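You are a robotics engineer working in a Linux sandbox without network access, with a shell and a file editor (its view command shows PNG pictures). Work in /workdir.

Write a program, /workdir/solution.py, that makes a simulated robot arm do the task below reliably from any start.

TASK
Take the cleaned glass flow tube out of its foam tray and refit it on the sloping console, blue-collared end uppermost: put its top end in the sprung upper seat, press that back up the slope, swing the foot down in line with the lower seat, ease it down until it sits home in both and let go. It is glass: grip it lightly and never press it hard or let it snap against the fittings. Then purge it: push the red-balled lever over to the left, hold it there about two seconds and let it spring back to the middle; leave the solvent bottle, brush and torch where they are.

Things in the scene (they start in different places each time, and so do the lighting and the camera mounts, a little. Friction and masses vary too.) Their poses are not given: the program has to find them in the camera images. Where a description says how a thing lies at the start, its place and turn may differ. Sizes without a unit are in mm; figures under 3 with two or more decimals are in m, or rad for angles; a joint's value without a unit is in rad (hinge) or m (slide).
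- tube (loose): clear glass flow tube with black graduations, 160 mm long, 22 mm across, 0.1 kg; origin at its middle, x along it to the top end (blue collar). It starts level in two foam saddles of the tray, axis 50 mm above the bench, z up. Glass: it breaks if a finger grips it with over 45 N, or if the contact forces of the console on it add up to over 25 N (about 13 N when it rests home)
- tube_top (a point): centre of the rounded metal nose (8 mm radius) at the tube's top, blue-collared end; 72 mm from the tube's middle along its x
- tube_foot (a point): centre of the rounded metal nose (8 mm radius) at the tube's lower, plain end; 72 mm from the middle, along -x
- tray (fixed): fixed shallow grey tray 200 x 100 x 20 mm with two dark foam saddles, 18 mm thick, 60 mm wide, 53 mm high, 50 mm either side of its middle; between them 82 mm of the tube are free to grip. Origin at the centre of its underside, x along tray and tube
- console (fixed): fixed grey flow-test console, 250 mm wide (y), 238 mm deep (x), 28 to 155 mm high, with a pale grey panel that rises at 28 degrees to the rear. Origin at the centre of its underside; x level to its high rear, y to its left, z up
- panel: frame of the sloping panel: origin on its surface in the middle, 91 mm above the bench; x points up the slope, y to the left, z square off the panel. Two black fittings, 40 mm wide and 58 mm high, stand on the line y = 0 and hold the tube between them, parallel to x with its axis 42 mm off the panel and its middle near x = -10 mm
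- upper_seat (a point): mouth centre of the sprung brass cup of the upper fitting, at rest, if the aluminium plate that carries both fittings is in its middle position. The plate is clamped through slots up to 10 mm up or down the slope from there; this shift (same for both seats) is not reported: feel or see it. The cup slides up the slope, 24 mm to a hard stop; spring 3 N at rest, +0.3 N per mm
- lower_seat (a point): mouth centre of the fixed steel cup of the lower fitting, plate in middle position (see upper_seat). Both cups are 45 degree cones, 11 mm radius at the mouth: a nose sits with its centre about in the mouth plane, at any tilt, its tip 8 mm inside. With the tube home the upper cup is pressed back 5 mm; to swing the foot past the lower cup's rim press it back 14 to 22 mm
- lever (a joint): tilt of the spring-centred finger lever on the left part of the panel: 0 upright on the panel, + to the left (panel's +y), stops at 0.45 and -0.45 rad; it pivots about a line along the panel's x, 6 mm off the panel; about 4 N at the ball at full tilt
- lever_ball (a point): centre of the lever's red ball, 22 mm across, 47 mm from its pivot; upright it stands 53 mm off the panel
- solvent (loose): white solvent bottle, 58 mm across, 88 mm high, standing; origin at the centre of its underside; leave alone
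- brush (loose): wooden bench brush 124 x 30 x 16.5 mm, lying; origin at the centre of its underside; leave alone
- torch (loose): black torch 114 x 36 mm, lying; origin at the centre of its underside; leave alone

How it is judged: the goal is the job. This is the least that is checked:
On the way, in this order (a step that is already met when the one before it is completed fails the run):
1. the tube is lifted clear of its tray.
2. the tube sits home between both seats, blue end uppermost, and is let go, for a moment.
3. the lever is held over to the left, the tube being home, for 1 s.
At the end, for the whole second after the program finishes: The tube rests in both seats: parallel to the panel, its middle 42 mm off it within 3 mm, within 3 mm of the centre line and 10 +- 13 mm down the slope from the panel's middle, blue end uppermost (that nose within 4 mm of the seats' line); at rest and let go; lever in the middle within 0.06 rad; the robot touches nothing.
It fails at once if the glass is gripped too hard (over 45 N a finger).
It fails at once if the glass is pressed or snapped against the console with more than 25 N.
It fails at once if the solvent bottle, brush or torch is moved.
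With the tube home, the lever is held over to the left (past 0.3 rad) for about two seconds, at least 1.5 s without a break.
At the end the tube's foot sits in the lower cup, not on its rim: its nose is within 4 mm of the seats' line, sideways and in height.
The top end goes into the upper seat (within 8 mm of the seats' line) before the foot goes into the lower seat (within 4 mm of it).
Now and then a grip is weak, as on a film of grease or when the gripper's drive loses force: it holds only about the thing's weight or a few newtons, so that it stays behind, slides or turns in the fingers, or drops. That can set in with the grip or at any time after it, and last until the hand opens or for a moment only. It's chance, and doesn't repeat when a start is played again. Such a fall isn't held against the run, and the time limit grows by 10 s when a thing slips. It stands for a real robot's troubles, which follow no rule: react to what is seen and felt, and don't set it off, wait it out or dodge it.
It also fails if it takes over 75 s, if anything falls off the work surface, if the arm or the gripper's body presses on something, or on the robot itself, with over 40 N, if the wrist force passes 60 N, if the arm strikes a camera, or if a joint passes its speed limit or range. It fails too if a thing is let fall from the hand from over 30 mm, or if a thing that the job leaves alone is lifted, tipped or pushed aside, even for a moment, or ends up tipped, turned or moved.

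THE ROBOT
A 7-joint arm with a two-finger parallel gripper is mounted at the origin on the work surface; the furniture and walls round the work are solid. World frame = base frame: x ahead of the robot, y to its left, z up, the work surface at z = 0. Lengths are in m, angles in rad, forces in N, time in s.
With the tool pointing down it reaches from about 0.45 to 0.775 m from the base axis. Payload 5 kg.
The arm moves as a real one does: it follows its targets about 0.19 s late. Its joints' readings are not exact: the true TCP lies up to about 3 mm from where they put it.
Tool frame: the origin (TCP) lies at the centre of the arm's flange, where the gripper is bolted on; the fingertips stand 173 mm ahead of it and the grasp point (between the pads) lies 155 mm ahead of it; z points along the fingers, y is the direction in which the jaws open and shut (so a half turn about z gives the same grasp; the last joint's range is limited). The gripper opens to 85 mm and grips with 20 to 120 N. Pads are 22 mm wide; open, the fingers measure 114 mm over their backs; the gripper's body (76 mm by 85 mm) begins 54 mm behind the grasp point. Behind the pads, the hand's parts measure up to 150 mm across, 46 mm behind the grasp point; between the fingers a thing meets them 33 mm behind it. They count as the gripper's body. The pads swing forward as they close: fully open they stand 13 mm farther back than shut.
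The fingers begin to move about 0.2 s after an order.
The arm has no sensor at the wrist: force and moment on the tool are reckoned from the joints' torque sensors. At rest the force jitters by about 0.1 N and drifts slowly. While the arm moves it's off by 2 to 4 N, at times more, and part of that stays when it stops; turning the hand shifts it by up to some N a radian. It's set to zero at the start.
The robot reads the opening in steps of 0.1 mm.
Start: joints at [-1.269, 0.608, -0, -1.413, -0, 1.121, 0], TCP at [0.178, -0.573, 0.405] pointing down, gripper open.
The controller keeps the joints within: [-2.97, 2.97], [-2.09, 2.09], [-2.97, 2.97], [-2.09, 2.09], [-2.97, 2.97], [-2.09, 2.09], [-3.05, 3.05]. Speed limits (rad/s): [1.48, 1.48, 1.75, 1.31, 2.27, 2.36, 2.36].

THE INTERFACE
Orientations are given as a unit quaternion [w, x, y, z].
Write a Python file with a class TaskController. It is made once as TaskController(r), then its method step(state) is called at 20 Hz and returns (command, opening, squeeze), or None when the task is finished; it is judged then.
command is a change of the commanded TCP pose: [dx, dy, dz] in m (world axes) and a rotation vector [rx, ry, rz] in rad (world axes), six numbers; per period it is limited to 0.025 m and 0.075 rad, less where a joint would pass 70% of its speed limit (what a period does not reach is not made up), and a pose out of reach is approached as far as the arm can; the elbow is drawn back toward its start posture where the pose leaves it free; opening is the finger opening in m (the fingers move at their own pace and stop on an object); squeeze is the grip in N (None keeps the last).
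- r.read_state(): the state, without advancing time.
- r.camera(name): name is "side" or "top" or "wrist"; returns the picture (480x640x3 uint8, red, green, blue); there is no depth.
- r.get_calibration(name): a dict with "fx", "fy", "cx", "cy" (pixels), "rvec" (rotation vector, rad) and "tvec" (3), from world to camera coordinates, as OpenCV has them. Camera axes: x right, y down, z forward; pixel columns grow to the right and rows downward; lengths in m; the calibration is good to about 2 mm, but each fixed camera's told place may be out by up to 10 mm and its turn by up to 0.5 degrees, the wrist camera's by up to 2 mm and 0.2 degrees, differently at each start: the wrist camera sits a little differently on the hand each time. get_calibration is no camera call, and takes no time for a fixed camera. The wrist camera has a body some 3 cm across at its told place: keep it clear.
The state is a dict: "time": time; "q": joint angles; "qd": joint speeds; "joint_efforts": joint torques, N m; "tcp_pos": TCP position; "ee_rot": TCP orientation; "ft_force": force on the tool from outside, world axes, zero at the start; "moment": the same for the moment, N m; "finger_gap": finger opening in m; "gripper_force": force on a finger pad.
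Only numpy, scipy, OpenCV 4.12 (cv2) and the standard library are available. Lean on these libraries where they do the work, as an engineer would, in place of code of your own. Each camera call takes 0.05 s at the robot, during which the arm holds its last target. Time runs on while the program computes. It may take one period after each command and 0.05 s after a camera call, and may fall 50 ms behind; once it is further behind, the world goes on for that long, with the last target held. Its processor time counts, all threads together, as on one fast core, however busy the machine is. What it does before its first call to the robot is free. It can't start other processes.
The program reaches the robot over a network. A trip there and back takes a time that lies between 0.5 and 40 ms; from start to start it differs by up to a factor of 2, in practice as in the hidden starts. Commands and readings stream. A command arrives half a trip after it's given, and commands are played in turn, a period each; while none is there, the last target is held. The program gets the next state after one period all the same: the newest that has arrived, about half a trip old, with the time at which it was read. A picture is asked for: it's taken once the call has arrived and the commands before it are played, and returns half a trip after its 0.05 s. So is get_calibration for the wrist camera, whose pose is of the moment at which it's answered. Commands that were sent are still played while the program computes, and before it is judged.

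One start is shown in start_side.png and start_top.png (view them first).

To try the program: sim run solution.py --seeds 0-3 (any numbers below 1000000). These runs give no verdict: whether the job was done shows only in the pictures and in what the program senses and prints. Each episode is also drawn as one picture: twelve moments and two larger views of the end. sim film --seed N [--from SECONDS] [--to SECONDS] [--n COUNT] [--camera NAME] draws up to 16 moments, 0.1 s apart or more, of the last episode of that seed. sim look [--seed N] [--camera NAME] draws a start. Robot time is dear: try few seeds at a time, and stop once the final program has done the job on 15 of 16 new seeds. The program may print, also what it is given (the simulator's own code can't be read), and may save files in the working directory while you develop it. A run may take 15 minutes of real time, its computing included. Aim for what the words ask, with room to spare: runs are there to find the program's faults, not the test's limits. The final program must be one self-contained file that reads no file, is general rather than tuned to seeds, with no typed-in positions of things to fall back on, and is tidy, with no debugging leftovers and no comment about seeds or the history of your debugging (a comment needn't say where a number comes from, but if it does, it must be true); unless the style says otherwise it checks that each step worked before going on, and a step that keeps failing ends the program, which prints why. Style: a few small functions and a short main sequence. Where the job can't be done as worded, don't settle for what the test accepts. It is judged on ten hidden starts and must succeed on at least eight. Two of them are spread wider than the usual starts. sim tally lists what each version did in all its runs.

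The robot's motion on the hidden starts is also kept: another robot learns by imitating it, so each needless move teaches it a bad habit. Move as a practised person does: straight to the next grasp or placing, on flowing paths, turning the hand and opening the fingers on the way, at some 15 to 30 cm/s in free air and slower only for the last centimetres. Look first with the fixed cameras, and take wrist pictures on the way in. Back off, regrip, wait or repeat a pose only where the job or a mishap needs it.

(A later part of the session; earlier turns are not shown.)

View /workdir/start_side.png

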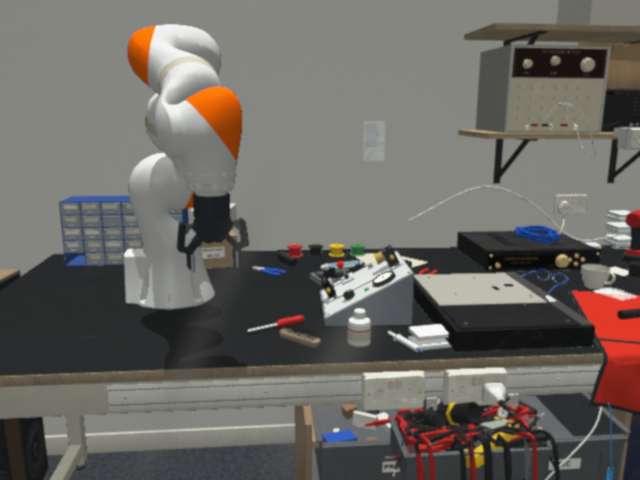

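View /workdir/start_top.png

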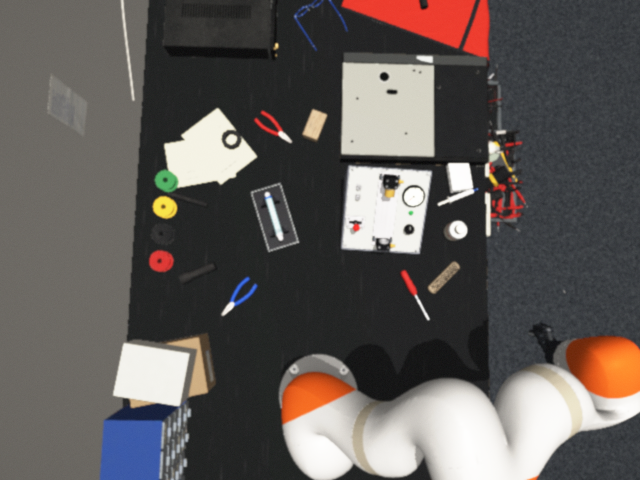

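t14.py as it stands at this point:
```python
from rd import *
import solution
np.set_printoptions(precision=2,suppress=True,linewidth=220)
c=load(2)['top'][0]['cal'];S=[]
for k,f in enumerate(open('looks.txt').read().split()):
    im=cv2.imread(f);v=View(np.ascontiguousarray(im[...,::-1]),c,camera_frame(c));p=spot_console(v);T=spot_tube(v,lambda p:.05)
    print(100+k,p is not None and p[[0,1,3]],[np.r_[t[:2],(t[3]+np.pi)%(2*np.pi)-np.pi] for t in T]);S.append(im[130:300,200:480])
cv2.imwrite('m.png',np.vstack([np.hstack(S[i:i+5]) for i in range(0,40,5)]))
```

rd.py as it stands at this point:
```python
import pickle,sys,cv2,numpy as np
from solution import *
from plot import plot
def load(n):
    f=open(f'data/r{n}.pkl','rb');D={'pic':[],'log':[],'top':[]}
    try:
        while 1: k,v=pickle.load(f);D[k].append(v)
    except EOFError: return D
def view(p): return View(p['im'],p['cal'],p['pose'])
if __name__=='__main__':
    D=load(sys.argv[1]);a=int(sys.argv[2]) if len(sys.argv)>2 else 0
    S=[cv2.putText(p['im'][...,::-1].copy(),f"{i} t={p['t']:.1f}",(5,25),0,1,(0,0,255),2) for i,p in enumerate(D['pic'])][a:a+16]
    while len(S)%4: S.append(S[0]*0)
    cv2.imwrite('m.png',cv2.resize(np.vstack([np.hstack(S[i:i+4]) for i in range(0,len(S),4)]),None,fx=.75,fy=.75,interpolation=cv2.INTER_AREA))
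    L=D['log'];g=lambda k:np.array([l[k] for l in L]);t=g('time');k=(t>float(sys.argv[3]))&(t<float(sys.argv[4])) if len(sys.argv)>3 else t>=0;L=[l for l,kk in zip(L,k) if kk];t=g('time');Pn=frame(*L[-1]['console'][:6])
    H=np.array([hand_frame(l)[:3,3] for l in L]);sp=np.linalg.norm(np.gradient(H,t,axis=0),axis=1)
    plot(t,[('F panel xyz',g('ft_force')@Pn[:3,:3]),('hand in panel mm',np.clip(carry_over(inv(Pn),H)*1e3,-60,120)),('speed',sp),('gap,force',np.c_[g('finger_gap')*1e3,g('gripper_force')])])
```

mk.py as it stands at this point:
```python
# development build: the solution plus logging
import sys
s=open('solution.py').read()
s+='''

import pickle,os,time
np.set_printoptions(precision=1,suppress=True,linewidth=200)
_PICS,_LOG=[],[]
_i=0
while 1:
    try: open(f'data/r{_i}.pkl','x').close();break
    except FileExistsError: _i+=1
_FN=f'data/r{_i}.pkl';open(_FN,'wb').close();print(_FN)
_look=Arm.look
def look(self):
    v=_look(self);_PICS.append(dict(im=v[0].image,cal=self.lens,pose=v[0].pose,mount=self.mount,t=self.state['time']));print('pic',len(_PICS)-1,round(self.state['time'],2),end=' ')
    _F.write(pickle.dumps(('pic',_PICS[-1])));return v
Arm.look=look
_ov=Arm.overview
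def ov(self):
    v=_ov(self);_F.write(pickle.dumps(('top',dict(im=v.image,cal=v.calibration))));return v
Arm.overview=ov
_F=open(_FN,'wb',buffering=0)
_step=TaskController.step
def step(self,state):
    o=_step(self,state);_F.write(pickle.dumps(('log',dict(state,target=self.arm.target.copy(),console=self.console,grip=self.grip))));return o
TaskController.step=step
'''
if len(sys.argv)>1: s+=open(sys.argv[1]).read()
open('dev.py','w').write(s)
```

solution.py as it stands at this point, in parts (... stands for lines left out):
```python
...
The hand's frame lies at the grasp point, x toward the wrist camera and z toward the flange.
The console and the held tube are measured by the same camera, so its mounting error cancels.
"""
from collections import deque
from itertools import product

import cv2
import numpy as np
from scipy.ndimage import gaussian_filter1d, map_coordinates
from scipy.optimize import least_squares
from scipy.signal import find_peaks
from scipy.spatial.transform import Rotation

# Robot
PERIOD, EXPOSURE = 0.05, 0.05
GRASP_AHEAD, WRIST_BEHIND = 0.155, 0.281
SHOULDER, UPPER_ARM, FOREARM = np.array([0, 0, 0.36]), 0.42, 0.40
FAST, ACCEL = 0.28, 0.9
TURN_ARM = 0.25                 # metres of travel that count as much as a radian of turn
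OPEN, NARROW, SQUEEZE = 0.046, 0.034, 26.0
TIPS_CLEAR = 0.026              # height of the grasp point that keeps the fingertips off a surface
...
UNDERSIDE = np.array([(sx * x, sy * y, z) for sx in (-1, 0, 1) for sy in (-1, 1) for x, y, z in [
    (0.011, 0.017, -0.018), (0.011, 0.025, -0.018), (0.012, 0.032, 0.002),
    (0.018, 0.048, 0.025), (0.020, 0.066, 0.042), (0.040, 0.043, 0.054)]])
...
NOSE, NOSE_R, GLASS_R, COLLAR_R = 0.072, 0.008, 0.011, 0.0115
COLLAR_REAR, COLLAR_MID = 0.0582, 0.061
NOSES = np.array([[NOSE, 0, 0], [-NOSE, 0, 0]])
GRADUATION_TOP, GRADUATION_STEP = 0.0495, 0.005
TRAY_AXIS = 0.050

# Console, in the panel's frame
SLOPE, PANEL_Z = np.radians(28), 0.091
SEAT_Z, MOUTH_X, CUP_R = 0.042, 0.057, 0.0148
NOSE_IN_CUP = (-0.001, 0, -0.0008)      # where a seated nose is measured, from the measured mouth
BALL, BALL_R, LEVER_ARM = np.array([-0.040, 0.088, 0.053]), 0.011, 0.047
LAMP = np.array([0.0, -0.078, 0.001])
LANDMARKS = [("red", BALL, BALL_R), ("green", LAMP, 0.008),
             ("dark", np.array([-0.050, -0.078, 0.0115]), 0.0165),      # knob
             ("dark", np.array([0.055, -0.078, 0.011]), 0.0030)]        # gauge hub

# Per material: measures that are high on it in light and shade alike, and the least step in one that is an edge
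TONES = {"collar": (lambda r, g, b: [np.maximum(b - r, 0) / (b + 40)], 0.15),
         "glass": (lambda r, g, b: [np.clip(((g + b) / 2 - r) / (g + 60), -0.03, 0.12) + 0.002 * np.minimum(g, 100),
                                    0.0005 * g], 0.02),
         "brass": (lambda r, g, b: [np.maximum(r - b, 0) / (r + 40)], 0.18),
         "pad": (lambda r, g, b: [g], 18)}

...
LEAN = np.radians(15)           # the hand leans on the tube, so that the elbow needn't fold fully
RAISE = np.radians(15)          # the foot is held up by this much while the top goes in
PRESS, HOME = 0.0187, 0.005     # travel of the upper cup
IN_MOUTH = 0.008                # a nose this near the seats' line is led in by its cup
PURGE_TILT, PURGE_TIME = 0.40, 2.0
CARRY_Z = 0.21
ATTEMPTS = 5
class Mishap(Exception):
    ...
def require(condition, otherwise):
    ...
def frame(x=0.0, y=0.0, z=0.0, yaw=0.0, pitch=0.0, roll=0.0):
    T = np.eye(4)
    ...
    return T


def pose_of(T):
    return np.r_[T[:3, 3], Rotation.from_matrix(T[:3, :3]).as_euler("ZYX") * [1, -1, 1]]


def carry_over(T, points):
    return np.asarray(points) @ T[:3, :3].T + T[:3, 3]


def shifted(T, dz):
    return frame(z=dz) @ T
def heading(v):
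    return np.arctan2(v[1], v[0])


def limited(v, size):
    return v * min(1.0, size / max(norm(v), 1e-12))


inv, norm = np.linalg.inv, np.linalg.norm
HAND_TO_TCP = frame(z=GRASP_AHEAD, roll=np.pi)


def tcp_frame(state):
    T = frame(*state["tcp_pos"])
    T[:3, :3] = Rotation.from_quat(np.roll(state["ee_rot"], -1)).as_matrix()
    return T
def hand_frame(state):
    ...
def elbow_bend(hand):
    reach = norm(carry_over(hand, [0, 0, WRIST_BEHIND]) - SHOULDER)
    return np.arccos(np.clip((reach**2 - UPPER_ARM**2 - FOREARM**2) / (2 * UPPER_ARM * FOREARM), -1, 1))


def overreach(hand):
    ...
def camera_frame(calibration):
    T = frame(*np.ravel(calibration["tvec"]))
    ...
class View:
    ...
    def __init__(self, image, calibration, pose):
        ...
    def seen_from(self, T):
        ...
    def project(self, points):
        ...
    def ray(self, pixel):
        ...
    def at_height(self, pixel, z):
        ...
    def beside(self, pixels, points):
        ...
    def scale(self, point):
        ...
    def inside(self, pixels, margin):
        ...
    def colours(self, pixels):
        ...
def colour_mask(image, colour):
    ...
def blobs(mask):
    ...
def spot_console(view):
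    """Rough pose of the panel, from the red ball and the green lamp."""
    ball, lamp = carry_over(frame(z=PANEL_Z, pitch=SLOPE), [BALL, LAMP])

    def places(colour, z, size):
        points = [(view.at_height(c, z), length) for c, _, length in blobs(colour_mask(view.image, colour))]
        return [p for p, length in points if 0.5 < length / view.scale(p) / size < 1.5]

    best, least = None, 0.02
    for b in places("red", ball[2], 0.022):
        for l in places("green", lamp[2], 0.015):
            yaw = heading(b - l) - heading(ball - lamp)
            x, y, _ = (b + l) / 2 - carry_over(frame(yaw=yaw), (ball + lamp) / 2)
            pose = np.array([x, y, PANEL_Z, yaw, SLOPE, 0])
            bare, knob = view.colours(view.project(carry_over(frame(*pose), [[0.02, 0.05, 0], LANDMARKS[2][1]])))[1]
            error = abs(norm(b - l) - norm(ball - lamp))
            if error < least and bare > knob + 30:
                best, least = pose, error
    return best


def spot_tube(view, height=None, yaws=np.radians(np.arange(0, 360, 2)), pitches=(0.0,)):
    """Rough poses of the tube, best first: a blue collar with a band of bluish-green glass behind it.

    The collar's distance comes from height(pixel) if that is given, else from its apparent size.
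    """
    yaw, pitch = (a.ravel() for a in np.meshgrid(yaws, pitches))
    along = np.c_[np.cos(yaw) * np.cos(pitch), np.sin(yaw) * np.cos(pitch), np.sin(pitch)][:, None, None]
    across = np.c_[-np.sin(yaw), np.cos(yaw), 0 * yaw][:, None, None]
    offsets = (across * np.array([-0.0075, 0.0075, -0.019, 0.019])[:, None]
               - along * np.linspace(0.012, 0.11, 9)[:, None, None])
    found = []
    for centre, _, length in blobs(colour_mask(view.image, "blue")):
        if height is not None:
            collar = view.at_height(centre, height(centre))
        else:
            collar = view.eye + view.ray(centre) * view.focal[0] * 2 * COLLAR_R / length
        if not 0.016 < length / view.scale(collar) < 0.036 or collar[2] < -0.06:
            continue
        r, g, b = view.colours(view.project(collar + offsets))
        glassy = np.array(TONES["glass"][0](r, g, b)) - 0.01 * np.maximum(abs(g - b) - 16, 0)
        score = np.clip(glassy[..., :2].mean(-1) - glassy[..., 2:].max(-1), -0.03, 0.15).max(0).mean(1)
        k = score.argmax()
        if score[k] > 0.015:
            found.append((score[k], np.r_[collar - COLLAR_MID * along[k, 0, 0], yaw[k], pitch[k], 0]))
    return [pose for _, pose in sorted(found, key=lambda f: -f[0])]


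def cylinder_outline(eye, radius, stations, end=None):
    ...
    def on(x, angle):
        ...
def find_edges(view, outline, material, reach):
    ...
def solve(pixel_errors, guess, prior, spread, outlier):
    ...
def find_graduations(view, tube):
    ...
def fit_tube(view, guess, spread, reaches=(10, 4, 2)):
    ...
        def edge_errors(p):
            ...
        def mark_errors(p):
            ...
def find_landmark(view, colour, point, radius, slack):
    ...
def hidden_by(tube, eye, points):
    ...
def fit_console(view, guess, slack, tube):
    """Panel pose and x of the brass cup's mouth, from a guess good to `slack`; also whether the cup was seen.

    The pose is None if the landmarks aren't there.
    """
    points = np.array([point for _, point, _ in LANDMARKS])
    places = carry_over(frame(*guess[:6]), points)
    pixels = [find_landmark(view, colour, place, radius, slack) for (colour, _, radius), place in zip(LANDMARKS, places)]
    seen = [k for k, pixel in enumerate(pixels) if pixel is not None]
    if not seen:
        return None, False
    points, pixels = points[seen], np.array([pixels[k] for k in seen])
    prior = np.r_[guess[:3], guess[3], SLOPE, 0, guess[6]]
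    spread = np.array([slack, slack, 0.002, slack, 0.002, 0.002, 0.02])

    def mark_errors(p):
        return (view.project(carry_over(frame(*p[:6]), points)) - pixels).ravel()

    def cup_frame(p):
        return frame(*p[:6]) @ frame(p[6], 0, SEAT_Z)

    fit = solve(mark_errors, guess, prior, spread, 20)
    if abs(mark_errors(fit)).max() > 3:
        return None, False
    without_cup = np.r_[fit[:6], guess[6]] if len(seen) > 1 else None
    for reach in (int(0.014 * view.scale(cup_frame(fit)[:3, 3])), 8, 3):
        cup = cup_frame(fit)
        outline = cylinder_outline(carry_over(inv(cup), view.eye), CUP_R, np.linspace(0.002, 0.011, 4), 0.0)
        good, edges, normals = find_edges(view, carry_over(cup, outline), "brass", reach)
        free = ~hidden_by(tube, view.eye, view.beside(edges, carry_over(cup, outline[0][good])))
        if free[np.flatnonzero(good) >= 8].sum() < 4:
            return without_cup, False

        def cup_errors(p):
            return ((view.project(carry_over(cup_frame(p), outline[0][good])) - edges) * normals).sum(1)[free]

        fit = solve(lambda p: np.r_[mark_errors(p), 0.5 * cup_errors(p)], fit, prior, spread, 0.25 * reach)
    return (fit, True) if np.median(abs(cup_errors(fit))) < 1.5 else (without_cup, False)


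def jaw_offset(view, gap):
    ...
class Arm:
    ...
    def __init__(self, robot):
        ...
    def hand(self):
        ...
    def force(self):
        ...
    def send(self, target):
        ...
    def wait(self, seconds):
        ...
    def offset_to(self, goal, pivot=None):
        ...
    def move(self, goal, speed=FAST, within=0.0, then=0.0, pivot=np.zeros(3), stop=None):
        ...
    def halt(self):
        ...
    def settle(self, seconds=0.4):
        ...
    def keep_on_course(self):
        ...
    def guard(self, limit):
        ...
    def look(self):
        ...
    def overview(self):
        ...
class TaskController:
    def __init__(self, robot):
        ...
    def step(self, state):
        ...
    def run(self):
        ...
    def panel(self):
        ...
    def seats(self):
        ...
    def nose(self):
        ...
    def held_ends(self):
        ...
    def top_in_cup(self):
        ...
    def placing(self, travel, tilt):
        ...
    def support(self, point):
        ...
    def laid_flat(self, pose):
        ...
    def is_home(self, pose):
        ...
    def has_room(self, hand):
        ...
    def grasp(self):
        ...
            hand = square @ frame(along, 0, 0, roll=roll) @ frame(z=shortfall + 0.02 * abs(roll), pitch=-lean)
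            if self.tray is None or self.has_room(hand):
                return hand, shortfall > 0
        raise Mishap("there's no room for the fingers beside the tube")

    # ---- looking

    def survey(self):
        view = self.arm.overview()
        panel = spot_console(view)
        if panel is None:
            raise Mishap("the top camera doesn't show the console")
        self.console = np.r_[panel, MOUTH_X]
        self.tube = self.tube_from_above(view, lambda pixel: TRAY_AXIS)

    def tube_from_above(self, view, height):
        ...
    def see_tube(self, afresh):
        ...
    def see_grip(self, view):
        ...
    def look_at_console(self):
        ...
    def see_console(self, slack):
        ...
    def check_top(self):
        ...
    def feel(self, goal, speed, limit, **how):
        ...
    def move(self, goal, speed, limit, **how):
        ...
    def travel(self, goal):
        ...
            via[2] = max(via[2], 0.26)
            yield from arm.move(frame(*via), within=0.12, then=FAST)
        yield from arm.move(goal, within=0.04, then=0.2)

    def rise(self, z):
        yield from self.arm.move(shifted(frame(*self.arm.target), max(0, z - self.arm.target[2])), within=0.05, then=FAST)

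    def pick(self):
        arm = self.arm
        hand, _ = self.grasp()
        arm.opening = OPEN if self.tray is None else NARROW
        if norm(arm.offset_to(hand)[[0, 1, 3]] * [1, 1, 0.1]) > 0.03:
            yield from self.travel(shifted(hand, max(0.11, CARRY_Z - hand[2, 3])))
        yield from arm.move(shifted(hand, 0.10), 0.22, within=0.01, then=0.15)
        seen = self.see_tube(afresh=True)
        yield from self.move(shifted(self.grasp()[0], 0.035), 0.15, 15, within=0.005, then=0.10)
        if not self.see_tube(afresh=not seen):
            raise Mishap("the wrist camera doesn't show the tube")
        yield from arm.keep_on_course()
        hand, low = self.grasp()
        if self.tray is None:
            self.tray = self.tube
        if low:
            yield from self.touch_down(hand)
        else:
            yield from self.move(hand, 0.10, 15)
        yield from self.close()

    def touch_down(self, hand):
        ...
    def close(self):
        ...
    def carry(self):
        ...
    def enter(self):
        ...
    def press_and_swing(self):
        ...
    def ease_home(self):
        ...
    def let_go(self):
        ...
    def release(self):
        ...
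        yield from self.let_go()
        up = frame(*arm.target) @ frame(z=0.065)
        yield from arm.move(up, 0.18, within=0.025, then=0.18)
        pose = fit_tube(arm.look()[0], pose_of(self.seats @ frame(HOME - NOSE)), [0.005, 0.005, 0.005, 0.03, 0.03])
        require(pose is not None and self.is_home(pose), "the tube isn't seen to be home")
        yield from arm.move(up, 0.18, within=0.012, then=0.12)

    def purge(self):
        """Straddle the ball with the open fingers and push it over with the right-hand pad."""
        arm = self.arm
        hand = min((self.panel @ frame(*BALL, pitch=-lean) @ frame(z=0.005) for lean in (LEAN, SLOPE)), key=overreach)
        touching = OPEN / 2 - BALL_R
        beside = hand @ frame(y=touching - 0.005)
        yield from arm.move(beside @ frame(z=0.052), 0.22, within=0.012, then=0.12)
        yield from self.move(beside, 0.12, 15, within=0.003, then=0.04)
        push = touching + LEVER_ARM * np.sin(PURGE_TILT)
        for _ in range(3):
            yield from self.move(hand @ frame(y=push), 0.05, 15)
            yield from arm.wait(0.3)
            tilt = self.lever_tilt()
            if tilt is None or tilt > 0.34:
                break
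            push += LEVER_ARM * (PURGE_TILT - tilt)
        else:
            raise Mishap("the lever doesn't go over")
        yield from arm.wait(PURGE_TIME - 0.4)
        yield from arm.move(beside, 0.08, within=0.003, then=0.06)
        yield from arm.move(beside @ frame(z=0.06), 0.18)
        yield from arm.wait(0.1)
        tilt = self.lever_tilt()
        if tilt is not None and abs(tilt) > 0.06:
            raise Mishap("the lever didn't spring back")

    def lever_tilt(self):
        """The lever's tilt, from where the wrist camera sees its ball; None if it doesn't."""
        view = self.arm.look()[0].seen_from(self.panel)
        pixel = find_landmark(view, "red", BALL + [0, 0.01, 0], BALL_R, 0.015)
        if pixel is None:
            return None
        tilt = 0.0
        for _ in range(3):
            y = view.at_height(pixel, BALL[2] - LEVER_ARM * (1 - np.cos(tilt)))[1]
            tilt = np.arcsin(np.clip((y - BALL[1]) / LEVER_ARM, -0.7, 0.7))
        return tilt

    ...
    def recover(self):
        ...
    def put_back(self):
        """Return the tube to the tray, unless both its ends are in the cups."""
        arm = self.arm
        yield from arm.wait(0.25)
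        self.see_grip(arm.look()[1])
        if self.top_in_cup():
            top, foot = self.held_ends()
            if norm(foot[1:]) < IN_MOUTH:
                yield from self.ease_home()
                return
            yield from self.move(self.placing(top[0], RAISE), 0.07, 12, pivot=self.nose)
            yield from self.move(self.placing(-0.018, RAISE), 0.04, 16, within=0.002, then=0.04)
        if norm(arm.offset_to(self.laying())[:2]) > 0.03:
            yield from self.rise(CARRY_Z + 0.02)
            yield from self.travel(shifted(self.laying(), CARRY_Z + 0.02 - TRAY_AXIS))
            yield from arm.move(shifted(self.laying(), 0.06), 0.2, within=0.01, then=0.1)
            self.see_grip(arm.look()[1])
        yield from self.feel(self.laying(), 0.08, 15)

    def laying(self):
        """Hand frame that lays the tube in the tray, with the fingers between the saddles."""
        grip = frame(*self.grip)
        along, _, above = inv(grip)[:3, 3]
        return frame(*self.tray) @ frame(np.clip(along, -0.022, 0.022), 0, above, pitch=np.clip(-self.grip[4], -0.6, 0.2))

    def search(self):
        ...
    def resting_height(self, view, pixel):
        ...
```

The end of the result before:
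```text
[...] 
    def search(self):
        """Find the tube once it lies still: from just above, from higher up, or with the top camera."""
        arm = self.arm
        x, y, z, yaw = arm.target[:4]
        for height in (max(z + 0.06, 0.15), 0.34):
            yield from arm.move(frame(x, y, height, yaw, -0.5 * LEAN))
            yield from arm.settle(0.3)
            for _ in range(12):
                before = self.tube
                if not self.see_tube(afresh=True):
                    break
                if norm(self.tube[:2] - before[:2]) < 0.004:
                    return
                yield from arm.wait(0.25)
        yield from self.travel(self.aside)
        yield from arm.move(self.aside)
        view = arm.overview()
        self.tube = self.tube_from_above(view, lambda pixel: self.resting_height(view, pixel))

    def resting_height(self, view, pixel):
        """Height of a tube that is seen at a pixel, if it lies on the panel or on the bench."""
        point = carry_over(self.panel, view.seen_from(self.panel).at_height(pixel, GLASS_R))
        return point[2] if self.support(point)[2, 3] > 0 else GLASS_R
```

```bash
cd /workdir; cat ed.py - > e1.py <<'E'
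s=s.replace("carry_over","transform")
rep("inv, norm = np.linalg.inv, np.linalg.norm\n","")
rep("import numpy as np\n","import numpy as np\nfrom numpy.linalg import inv, norm\n")
between("    best, least = None, 0.02","def spot_tube",'''    best, least = None, 0.02
    for red, green in product(places("red", ball[2], 2 * BALL_R), places("green", lamp[2], 2 * LAMP_R)):
        yaw = heading(red - green) - heading(ball - lamp)
        x, y, _ = (red + green) / 2 - transform(frame(yaw=yaw), (ball + lamp) / 2)
        pose = np.array([x, y, PANEL_Z, yaw, SLOPE, 0])
        _, (on_panel, on_knob), _ = view.colours(view.project(transform(frame(*pose), [BARE_PANEL, KNOB])))
        error = abs(norm(red - green) - norm(ball - lamp))
        if error < least and on_panel > on_knob + 30:
            best, least = pose, error
    return best


''')
between("LAMP = np.array","# Per material",'''LAMP, LAMP_R = np.array([0.0, -0.078, 0.001]), 0.008
KNOB, GAUGE_HUB, BARE_PANEL = (-0.050, -0.078, 0.0115), (0.055, -0.078, 0.011), (0.02, 0.05, 0)
LANDMARKS = [("red", BALL, BALL_R), ("green", LAMP, LAMP_R), ("dark", KNOB, 0.0165), ("dark", GAUGE_HUB, 0.003)]

''')
between("        if self.top_in_cup():\n            top, foot","        if norm(arm.offset_to(self.laying())",'''        top, foot = self.held_ends()
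        if self.top_in_cup():
            if norm(foot[1:]) < IN_MOUTH:
                yield from self.ease_home()
                return
            yield from self.move(self.placing(top[0], RAISE), 0.07, 12, pivot=self.nose)
        if norm(top) < 0.025:
            back = frame(*self.panel[:3, 0] * min(0, -0.021 - top[0])) @ frame(*arm.target)
            yield from self.move(back, 0.04, 16, within=0.002, then=0.04)
''')
between("    def purge(","    def lever_tilt",'''    def purge(self):
        """Straddle the ball with the open fingers, hold it over with the right-hand pad and let it come back."""
        arm = self.arm
        hand = min((self.panel @ frame(*BALL, pitch=-lean) @ frame(z=0.005) for lean in (LEAN, SLOPE)), key=overreach)
        touching = hand @ frame(y=OPEN / 2 - BALL_R)
        beside = touching @ frame(y=-0.005)
        yield from arm.move(beside @ frame(z=0.052), 0.22, within=0.012, then=0.12)
        yield from self.move(beside, 0.12, 15, within=0.003, then=0.04)
        yield from self.push_lever(touching)
        yield from arm.wait(PURGE_TIME - 0.4)       # pushing and returning make up the rest
        yield from arm.move(beside, 0.08, within=0.003, then=0.06)
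        yield from arm.move(beside @ frame(z=0.06), 0.18)
        yield from arm.wait(0.1)
        tilt = self.lever_tilt()
        require(tilt is not None and abs(tilt) < 0.06, "the lever isn't seen back in the middle")

    def push_lever(self, touching):
        """Push until the ball is seen well over or, if it can't be seen, felt on the pad."""
        push = LEVER_ARM * np.sin(PURGE_TILT)
        for _ in range(3):
            yield from self.move(touching @ frame(y=push), 0.05, 15)
            yield from self.arm.wait(0.3)
            tilt = self.lever_tilt()
            if tilt is None:
                require(self.arm.state["gripper_force"] > 0.5, "the lever is neither seen nor felt")
                return
            if tilt > 0.34:
                return
            push += LEVER_ARM * (PURGE_TILT - tilt)
        raise Mishap("the lever doesn't go over")

''')
rep('''        if not self.see_tube(afresh=not seen):
            raise Mishap("the wrist camera doesn't show the tube")
''','''        require(self.see_tube(afresh=not seen), "the wrist camera doesn't show the tube")
''')
rep('''        if panel is None:
            raise Mishap("the top camera doesn't show the console")
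''','''        require(panel is not None, "the top camera doesn't show the console")
''')
rep('''        yield from self.arm.move(shifted(frame(*self.arm.target), max(0, z - self.arm.target[2])), within=0.05, then=FAST)''','''        above = shifted(frame(*self.arm.target), max(0, z - self.arm.target[2]))
        yield from self.arm.move(above, within=0.05, then=FAST)''')
rep('''        grip = frame(*self.grip)
        along, _, above = inv(grip)[:3, 3]
        return frame(*self.tray) @ frame(np.clip(along, -0.022, 0.022), 0, above, pitch=np.clip(-self.grip[4], -0.6, 0.2))''','''        along, _, above = inv(frame(*self.grip))[:3, 3]
        pitch = np.clip(-self.grip[4], -0.6, 0.2)
        return frame(*self.tray) @ frame(np.clip(along, -0.022, 0.022), 0, above, pitch=pitch)''')
rep("    def pick(self):\n",'    def pick(self):\n        """Come down on the lying tube, measuring it on the way, and grip it."""\n')
rep("    def survey(self):\n",'    def survey(self):\n        """Find the console and the tube roughly with the top camera."""\n')
rep("        if free[np.flatnonzero(good) >= 8].sum() < 4:","        on_rim = np.flatnonzero(good) >= 2 * len(stations)\n        if np.sum(free & on_rim) < 4:")
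rep("CUP_R, np.linspace(0.002, 0.011, 4), 0.0)","CUP_R, stations, end=0.0)")
rep("    for reach in (int(0.014","    stations = np.linspace(0.002, 0.011, 4)\n    for reach in (int(0.014")
rep("np.r_[guess[:3], guess[3], SLOPE","np.r_[guess[:4], SLOPE")
rep('''    pixels = [find_landmark(view, colour, place, radius, slack) for (colour, _, radius), place in zip(LANDMARKS, places)]''','''    pixels = [find_landmark(view, colour, place, radius, slack)
              for (colour, _, radius), place in zip(LANDMARKS, places)]''')
rep('''        x, y, z = transform(inv(self.seats), points).T
        in_fitting = (abs(x + 0.0695) > 0.067) & (abs(x + 0.0695) < 0.13) &''','''        x, y, z = transform(inv(self.seats @ frame(HOME / 2 - NOSE)), points).T
        in_fitting = (abs(x) > 0.067) & (abs(x) < 0.13) &''')
save()
m=open('mk.py').read()
m=m.replace("TaskController.step=step\n",'''TaskController.step=step
def _wrap(cls,name,fmt):
    f=getattr(cls,name)
    def g(self,*a,**k):
        r=f(self,*a,**k);print(fmt(self,r,a));return r
    setattr(cls,name,g)
_wrap(TaskController,'see_grip',lambda s,r,a:f'grip {s.grip[[0,2,4]]*1e3} {r}')
_wrap(TaskController,'check_top',lambda s,r,a:f'   ends {r.ravel()*1e3}')
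_wrap(TaskController,'is_home',lambda s,r,a:f'home {transform(inv(s.seats)@frame(*a[0]),NOSES).ravel()*1e3}')
_wrap(TaskController,'lever_tilt',lambda s,r,a:f'tilt {r}')
_wrap(TaskController,'see_console',lambda s,r,a:f'   console {r}')
_wrap(Arm,'halt',lambda s,r,a:f'HALT {s.state["time"]}')
_wrap(Arm,'settle',lambda s,r,a:f'SETTLE {s.state["time"]}')
''')
open('mk.py','w').write(m)
E
python3 e1.py; sed -i 's/carry_over/transform/g' rd.py t1[0-9].py; awk 'length>120{print FILENAME": "FNR}' solution.py; wc -l solution.py; python3 t14.py | grep -c False
mkh(){ (echo "TRIG=lambda c:$2; GAP=$3; DUR=$4"; cat h.txt) > hh.txt; python3 mk.py hh.txt; cp dev.py dev_$1.py; }
mkh swing "c.top_in_cup() and c.held_ends()[1,2]<0.030" 0.02188 99
mkh swing2 "c.top_in_cup() and c.held_ends()[1,2]<0.018" 0.02188 0.15
mkh ease "c.top_in_cup() and c.held_ends()[1,2]<0.003 and c.held_ends()[0,0]<0.0155" 0.02188 0.15
mkh stay "True" 0.0221 99
(sim run dev_swing.py --seeds 110; sim run dev_swing2.py --seeds 111;sim run dev_ease.py --seeds 115;sim run dev_stay.py --seeds 126) | grep -v '^ *console True\|drawn'
```

```text
963 solution.py
0
seed 110: ran (34.98 s)
  peaks (forces smoothed over 0.04 s; joint_speed as a share of its limit): {'wrist_N': 13.73, 'joint_speed': 0.57}
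  printed:
    data/r18.pkl
    pic 0 4.13 pic 1 4.65 pic 2 5.92 grip [  0.4  -1.7 268.9] True
    pic 3 7.93 grip [  0.2  -1.9 267. ] True
       console False
    pic 4 8.15 grip [  0.2  -1.9 267.2] True
       console False
    pic 5 8.87 grip [  0.2  -1.9 267.3] True
    pic 6 9.47 grip [  0.2  -1.9 267.1] True
    pic 7 10.04 grip [  0.2  -2.  266.8] True
    pic 8 10.76 grip [ -1.8  -4.  269.8] True
       ends [   1.9    0.     0.  -137.2   -0.    37. ]
    pic 9 11.07 grip [ -1.6  -3.7 273. ] True
       ends [   6.6    0.    -0.  -132.6    0.1   36.7]
    pic 10 11.74 grip [ -1.6  -3.7 274. ] True
       ends [  17.1    0.1   -0.  -122.5    0.1   35.3]
    INJECT 11.9417
    Attempt 1: the grip has lost its force
    pic 11 12.66 grip [-24.9  -2.4  95.8] False
    pic 12 16.07 grip [-20.9 -13.9 581.9] False
    SETTLE 19.125
    pic 13 19.49 home [ -60.8  431.8  -82.9 -186.5  403.   -18.9]
    pic 14 19.81 pic 15 20.43 pic 16 21.63 grip [ -0.3  -1.1 258.2] True
    pic 17 23.7 grip [ -0.3  -1.2 257.2] True
    pic 18 24.17 grip [ -0.5  -1.4 255.9] True
    pic 19 24.78 grip [ -0.5  -1.5 255.7] True
    pic 20 25.5 grip [ -0.4  -1.3 255. ] True
       ends [   4.5    0.    -0.  -134.6    0.1   37.6]
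    pic 21 26.07 grip [ -0.4  -1.2 256.3] True
       ends [  17.2    0.1    0.  -122.3    0.2   35.8]
    pic 22 27.03 grip [ -0.8  -1.7 255.6] True
       ends [  16.4    0.1    0.  -127.6   -0.2    1.6]
    pic 23 28.89 home [   5.1    0.1   -0.3 -138.9    0.2   -0.8]
    pic 24 31.06 tilt 0.36974391180980665
    pic 25 33.67 tilt -0.00411058708559391
    Done: the tube is home and purged
1 run
seed 111: ran (17.95 s, 0.05 s of it while the program computed)
  peaks (forces smoothed over 0.04 s; joint_speed as a share of its limit): {'wrist_N': 14.33, 'joint_speed': 0.35}
  printed:
    data/r19.pkl
    pic 0 3.23 pic 1 3.75 pic 2 5.02 grip [  0.   -0.2 263.2] True
    pic 3 6.63 grip [  0.1  -0.1 263.2] True
       console False
    pic 4 6.8 grip [  0.   -0.1 262.8] True
       console False
    pic 5 7.72 grip [  0.1  -0.1 263.1] True
    pic 6 8.38 grip [  0.   -0.2 262.4] True
    pic 7 8.94 grip [ -0.1  -0.3 261.9] True
    pic 8 9.66 grip [ -0.   -0.2 260.8] True
       ends [   4.7    0.    -0.  -134.3    0.1   37.6]
    pic 9 10.22 grip [  0.   -0.1 263.2] True
       ends [  17.2    0.     0.  -122.2   -0.    35.7]
    INJECT 10.725
    pic 10 11.19 grip [-11.6  -5.4 274.3] False
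       ends [   5.2   -0.1   -0.  -138.8   -0.1   -0.4]
    pic 11 11.91 home [   5.5    0.     1.1 -138.5    0.3    0.3]
    pic 12 14.03 tilt 0.3672668826362002
    pic 13 16.64 tilt 0.007501968832566498
    Done: the tube is home and purged
1 run
seed 115: ran (18.89 s, 0.24 s of it while the program computed)
  peaks (forces smoothed over 0.04 s; joint_speed as a share of its limit): {'wrist_N': 9.14, 'joint_speed': 0.35}
  printed:
    data/r20.pkl
    pic 0 3.94 pic 1 4.52 pic 2 5.83 grip [ -0.7   1.1 265. ] True
    pic 3 8.0 grip [ -0.9   1.  263.7] True
    pic 4 8.58 grip [ -0.9   0.9 263.2] True
    pic 5 9.15 grip [ -0.9   0.9 263. ] True
    pic 6 9.87 grip [ -0.8   1.1 260.6] True
       ends [   4.5    0.    -0.  -134.5    0.1   37.8]
    pic 7 10.49 grip [ -0.7   1.3 262.5] True
       ends [  17.4    0.    -0.  -122.1    0.2   35.9]
    pic 8 11.53 grip [ -1.    0.9 263.5] True
       ends [  16.7    0.1    0.  -127.3   -0.     1.3]
    INJECT 11.7333
    HALT 12.0333
    pic 9 12.8 home [   5.7    0.    -0.3 -138.3    0.1   -0.2]
    pic 10 14.97 tilt 0.37154384924712414
    pic 11 17.58 tilt -0.003929708789057012
    Done: the tube is home and purged
1 run
seed 126: ran (22.42 s)
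  peaks (forces smoothed over 0.04 s; joint_speed as a share of its limit): {'wrist_N': 21.06, 'joint_speed': 0.31}
  printed:
    data/r21.pkl
    pic 0 3.05 pic 1 3.57 INJECT 4.4167
    pic 2 4.83 grip [  5.1 -16.4 259. ] False
    Attempt 1: the tube slipped in the fingers
    pic 3 5.15 grip [  5.1 -16.4 259. ] False
    SETTLE 6.65
    pic 4 7.02 home [-151.4 -296.6  -32.9 -275.2 -327.6   33.8]
    pic 5 7.33 pic 6 7.96 pic 7 9.18 grip [  0.3  -1.9 277.1] True
    pic 8 10.94 grip [  0.   -2.2 272.4] True
       console False
    pic 9 11.16 grip [ -0.3  -2.5 265.3] True
    pic 10 11.57 grip [ -0.3  -2.6 266.7] True
    pic 11 12.19 grip [ -0.2  -2.7 269.5] True
    pic 12 12.92 grip [ -0.2  -2.8 263.1] True
       ends [   4.3    0.2   -0.  -134.5   -0.1   38.3]
    pic 13 13.48 grip [ -0.3  -2.7 261.4] True
       ends [  16.9    0.3   -0.  -122.2    0.2   37.1]
    pic 14 14.5 grip [ -0.4  -2.8 263.6] True
       ends [  16.9    0.2   -0.  -127.1   -0.9    1. ]
    pic 15 16.37 home [   5.1    0.3    0.6 -138.8   -0.1    1.6]
    pic 16 18.48 tilt 0.3685222249720617
    pic 17 21.11 tilt 0.0018406532281365973
    Done: the tube is home and purged
1 run
```

```bash
cd /workdir; cat > t16.py <<'E'
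from rd import *
np.set_printoptions(precision=1,suppress=True,linewidth=220)
S=[]
for n,k in ((18,3),(18,4),(19,3),(19,4),(21,8),(9,3)):
    D=load(n);q=D['pic'][k];t=D['top'][0];con=np.r_[spot_console(View(t['im'],t['cal'],camera_frame(t['cal']))),MOUTH_X];v=view(q);im=q['im'][...,::-1].copy()
    tube=q['pose']@inv(q['mount'])@frame(0,0,0,0,.262);T=frame(*con[:6])
    print(n,k,con*1e3,D['log'][-1]['console']*1e3,[find_landmark(v,c,transform(T,p),r,.025) for c,p,r in LANDMARKS],fit_console(v,con,.025,tube))
    for c,p,r in LANDMARKS: cv2.circle(im,tuple(v.project(transform(T,p)).astype(int)),4,(255,0,255),-1)
    S.append(im)
cv2.imwrite('m.png',np.vstack([np.hstack(S[:3]),np.hstack(S[3:])]))
E
python3 t16.py
```

View /workdir/m.png

```text
18 3 [ 533.3 -159.7   91.    -6.2  488.7    0.    57. ] [ 549.3 -156.6   94.6    7.7  488.7   -7.2   60. ] [array([232.6, 230.4]), None, array([582.6, 186. ]), None] (array([ 0.5, -0.2,  0.1,  0. ,  0.5, -0. ,  0.1]), False)
18 4 [ 533.3 -159.7   91.    -6.2  488.7    0.    57. ] [ 549.3 -156.6   94.6    7.7  488.7   -7.2   60. ] [array([153.1, 233.3]), array([545.1,  79.7]), array([517.8, 183.8]), None] (array([ 0.5, -0.2,  0.1,  0. ,  0.5, -0. ,  0.1]), False)
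19 3 [561.  149.   91.   61.6 488.7   0.   57. ] [559.4 161.7  93.7  87.8 488.   -5.8  55.4] [None, array([388.8, 133.6]), array([357.8, 182.8]), array([411.2,  27. ])] (None, False)
19 4 [561.  149.   91.   61.6 488.7   0.   57. ] [559.4 161.7  93.7  87.8 488.   -5.8  55.4] [array([ 59.7, 271. ]), array([438.9, 125.2]), array([431.1, 223.2]), None] (None, False)
21 8 [552.9 204.3  91.  231.4 488.7   0.   57. ] [550.5 208.2  92.8 245.  490.6  -3.3  57.1] [None, array([399.3,  77.2]), array([382.4, 179.3]), None] (array([ 0.6,  0.2,  0.1,  0.2,  0.5, -0. ,  0.1]), False)
9 3 [590.  168.1  91.  104.8 488.7   0.   57. ] [589.6 180.5  92.7 124.  488.6  -2.3  49.3] [None, array([370.5,  86.3]), None, None] (None, False)
```

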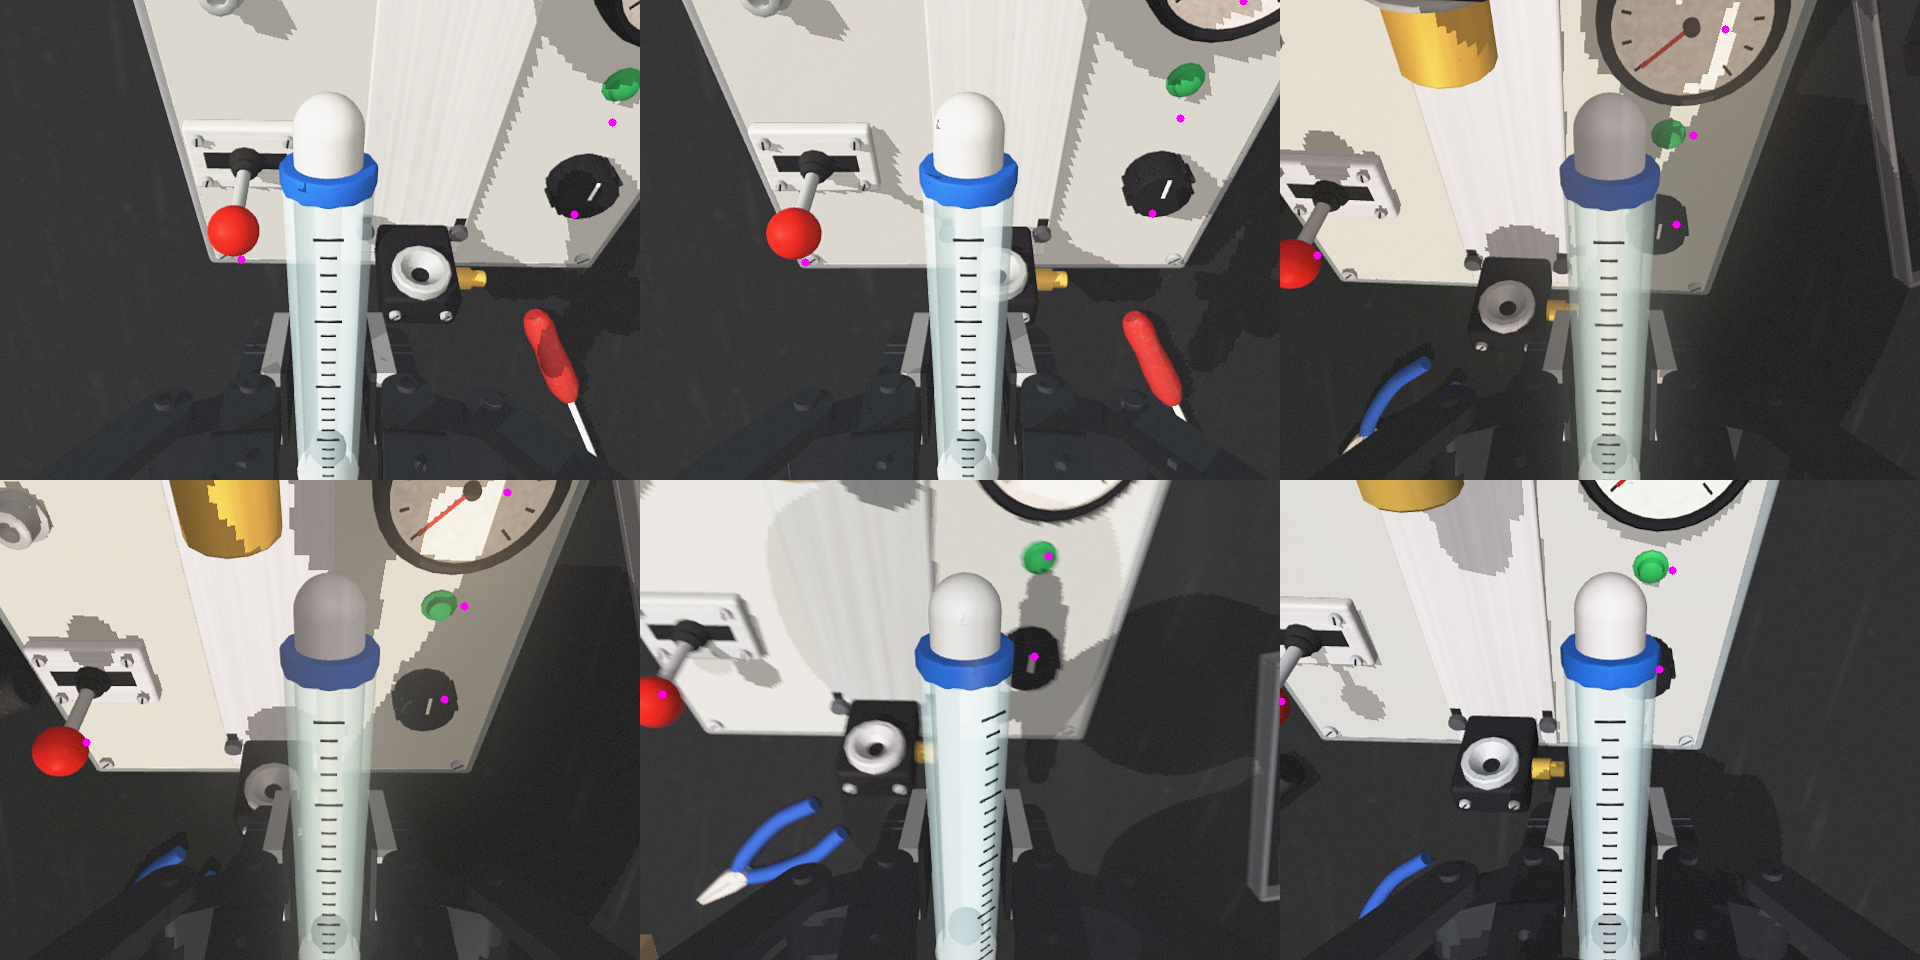

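```bash
cd /workdir; sed -e 's/^    if abs(mark_errors(fit)).max() > 3:/    print(fit*1e3,mark_errors(fit))\n&/' -e 's/^        on_rim = /        print(good.astype(int),free.astype(int))\n&/' solution.py > dbg.py; sed 's/^np.set_p/from dbg import *\nnp.set_p/' t16.py > t17.py; python3 t17.py | cut -c1-150
```

```text
[ 549.7 -157.3   96.3    1.2  488.4   -0.3   57. ] [ 0.2 -0.  -0.2 -0. ]
[0 0 0 0 0 0 0 0 0 0 0 0 0 0 0 0 0 0 0 0 0 0 0 0] []
18 3 [ 533.3 -159.7   91.    -6.2  488.7    0.    57. ] [ 549.3 -156.6   94.6    7.7  488.7   -7.2   60. ] [array([232.6, 230.4]), None, array([582.6,
[ 549.4 -157.3   95.4    3.5  487.9   -0.6   57. ] [ 0.2  0.1  0.5 -0.  -0.9 -0.2]
[0 0 0 0 0 0 0 0 0 0 0 0 0 0 0 0 0 0 0 0 0 0 0 0] []
18 4 [ 533.3 -159.7   91.    -6.2  488.7    0.    57. ] [ 549.3 -156.6   94.6    7.7  488.7   -7.2   60. ] [array([153.1, 233.3]), array([545.1,  79.7
[570.9 160.7  63.1 -50.5 493.1   1.1  57. ] [ -6.9 -13.1   2.8  18.8   3.1  -0.3]
19 3 [561.  149.   91.   61.6 488.7   0.   57. ] [559.4 161.7  93.7  87.8 488.   -5.8  55.4] [None, array([388.8, 133.6]), array([357.8, 182.8]), arra
[559.2 159.9  95.6  84.  485.3  -3.7  57. ] [ 0.2  1.   3.4  0.8 -4.2 -2.2]
19 4 [561.  149.   91.   61.6 488.7   0.   57. ] [559.4 161.7  93.7  87.8 488.   -5.8  55.4] [array([ 59.7, 271. ]), array([438.9, 125.2]), array([431
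[554.6 209.4  95.2 191.2 488.2  -0.3  57. ] [-0.2  0.5  0.2 -0.6]
[0 0 0 0 0 0 0 0 0 0 0 0 0 0 0 0 0 0 0 0 0 0 0 0] []
21 8 [552.9 204.3  91.  231.4 488.7   0.   57. ] [550.5 208.2  92.8 245.  490.6  -3.3  57.1] [None, array([399.3,  77.2]), array([382.4, 179.3]), None
[590.3 177.9  91.  104.9 488.7   0.   57. ] [0. 0.]
[0 0 0 0 0 0 0 0 0 0 0 0 0 0 0 0 0 0 0 0 0 0 0 0] []
9 3 [590.  168.1  91.  104.8 488.7   0.   57. ] [589.6 180.5  92.7 124.  488.6  -2.3  49.3] [None, array([370.5,  86.3]), None, None] (None, False)
```

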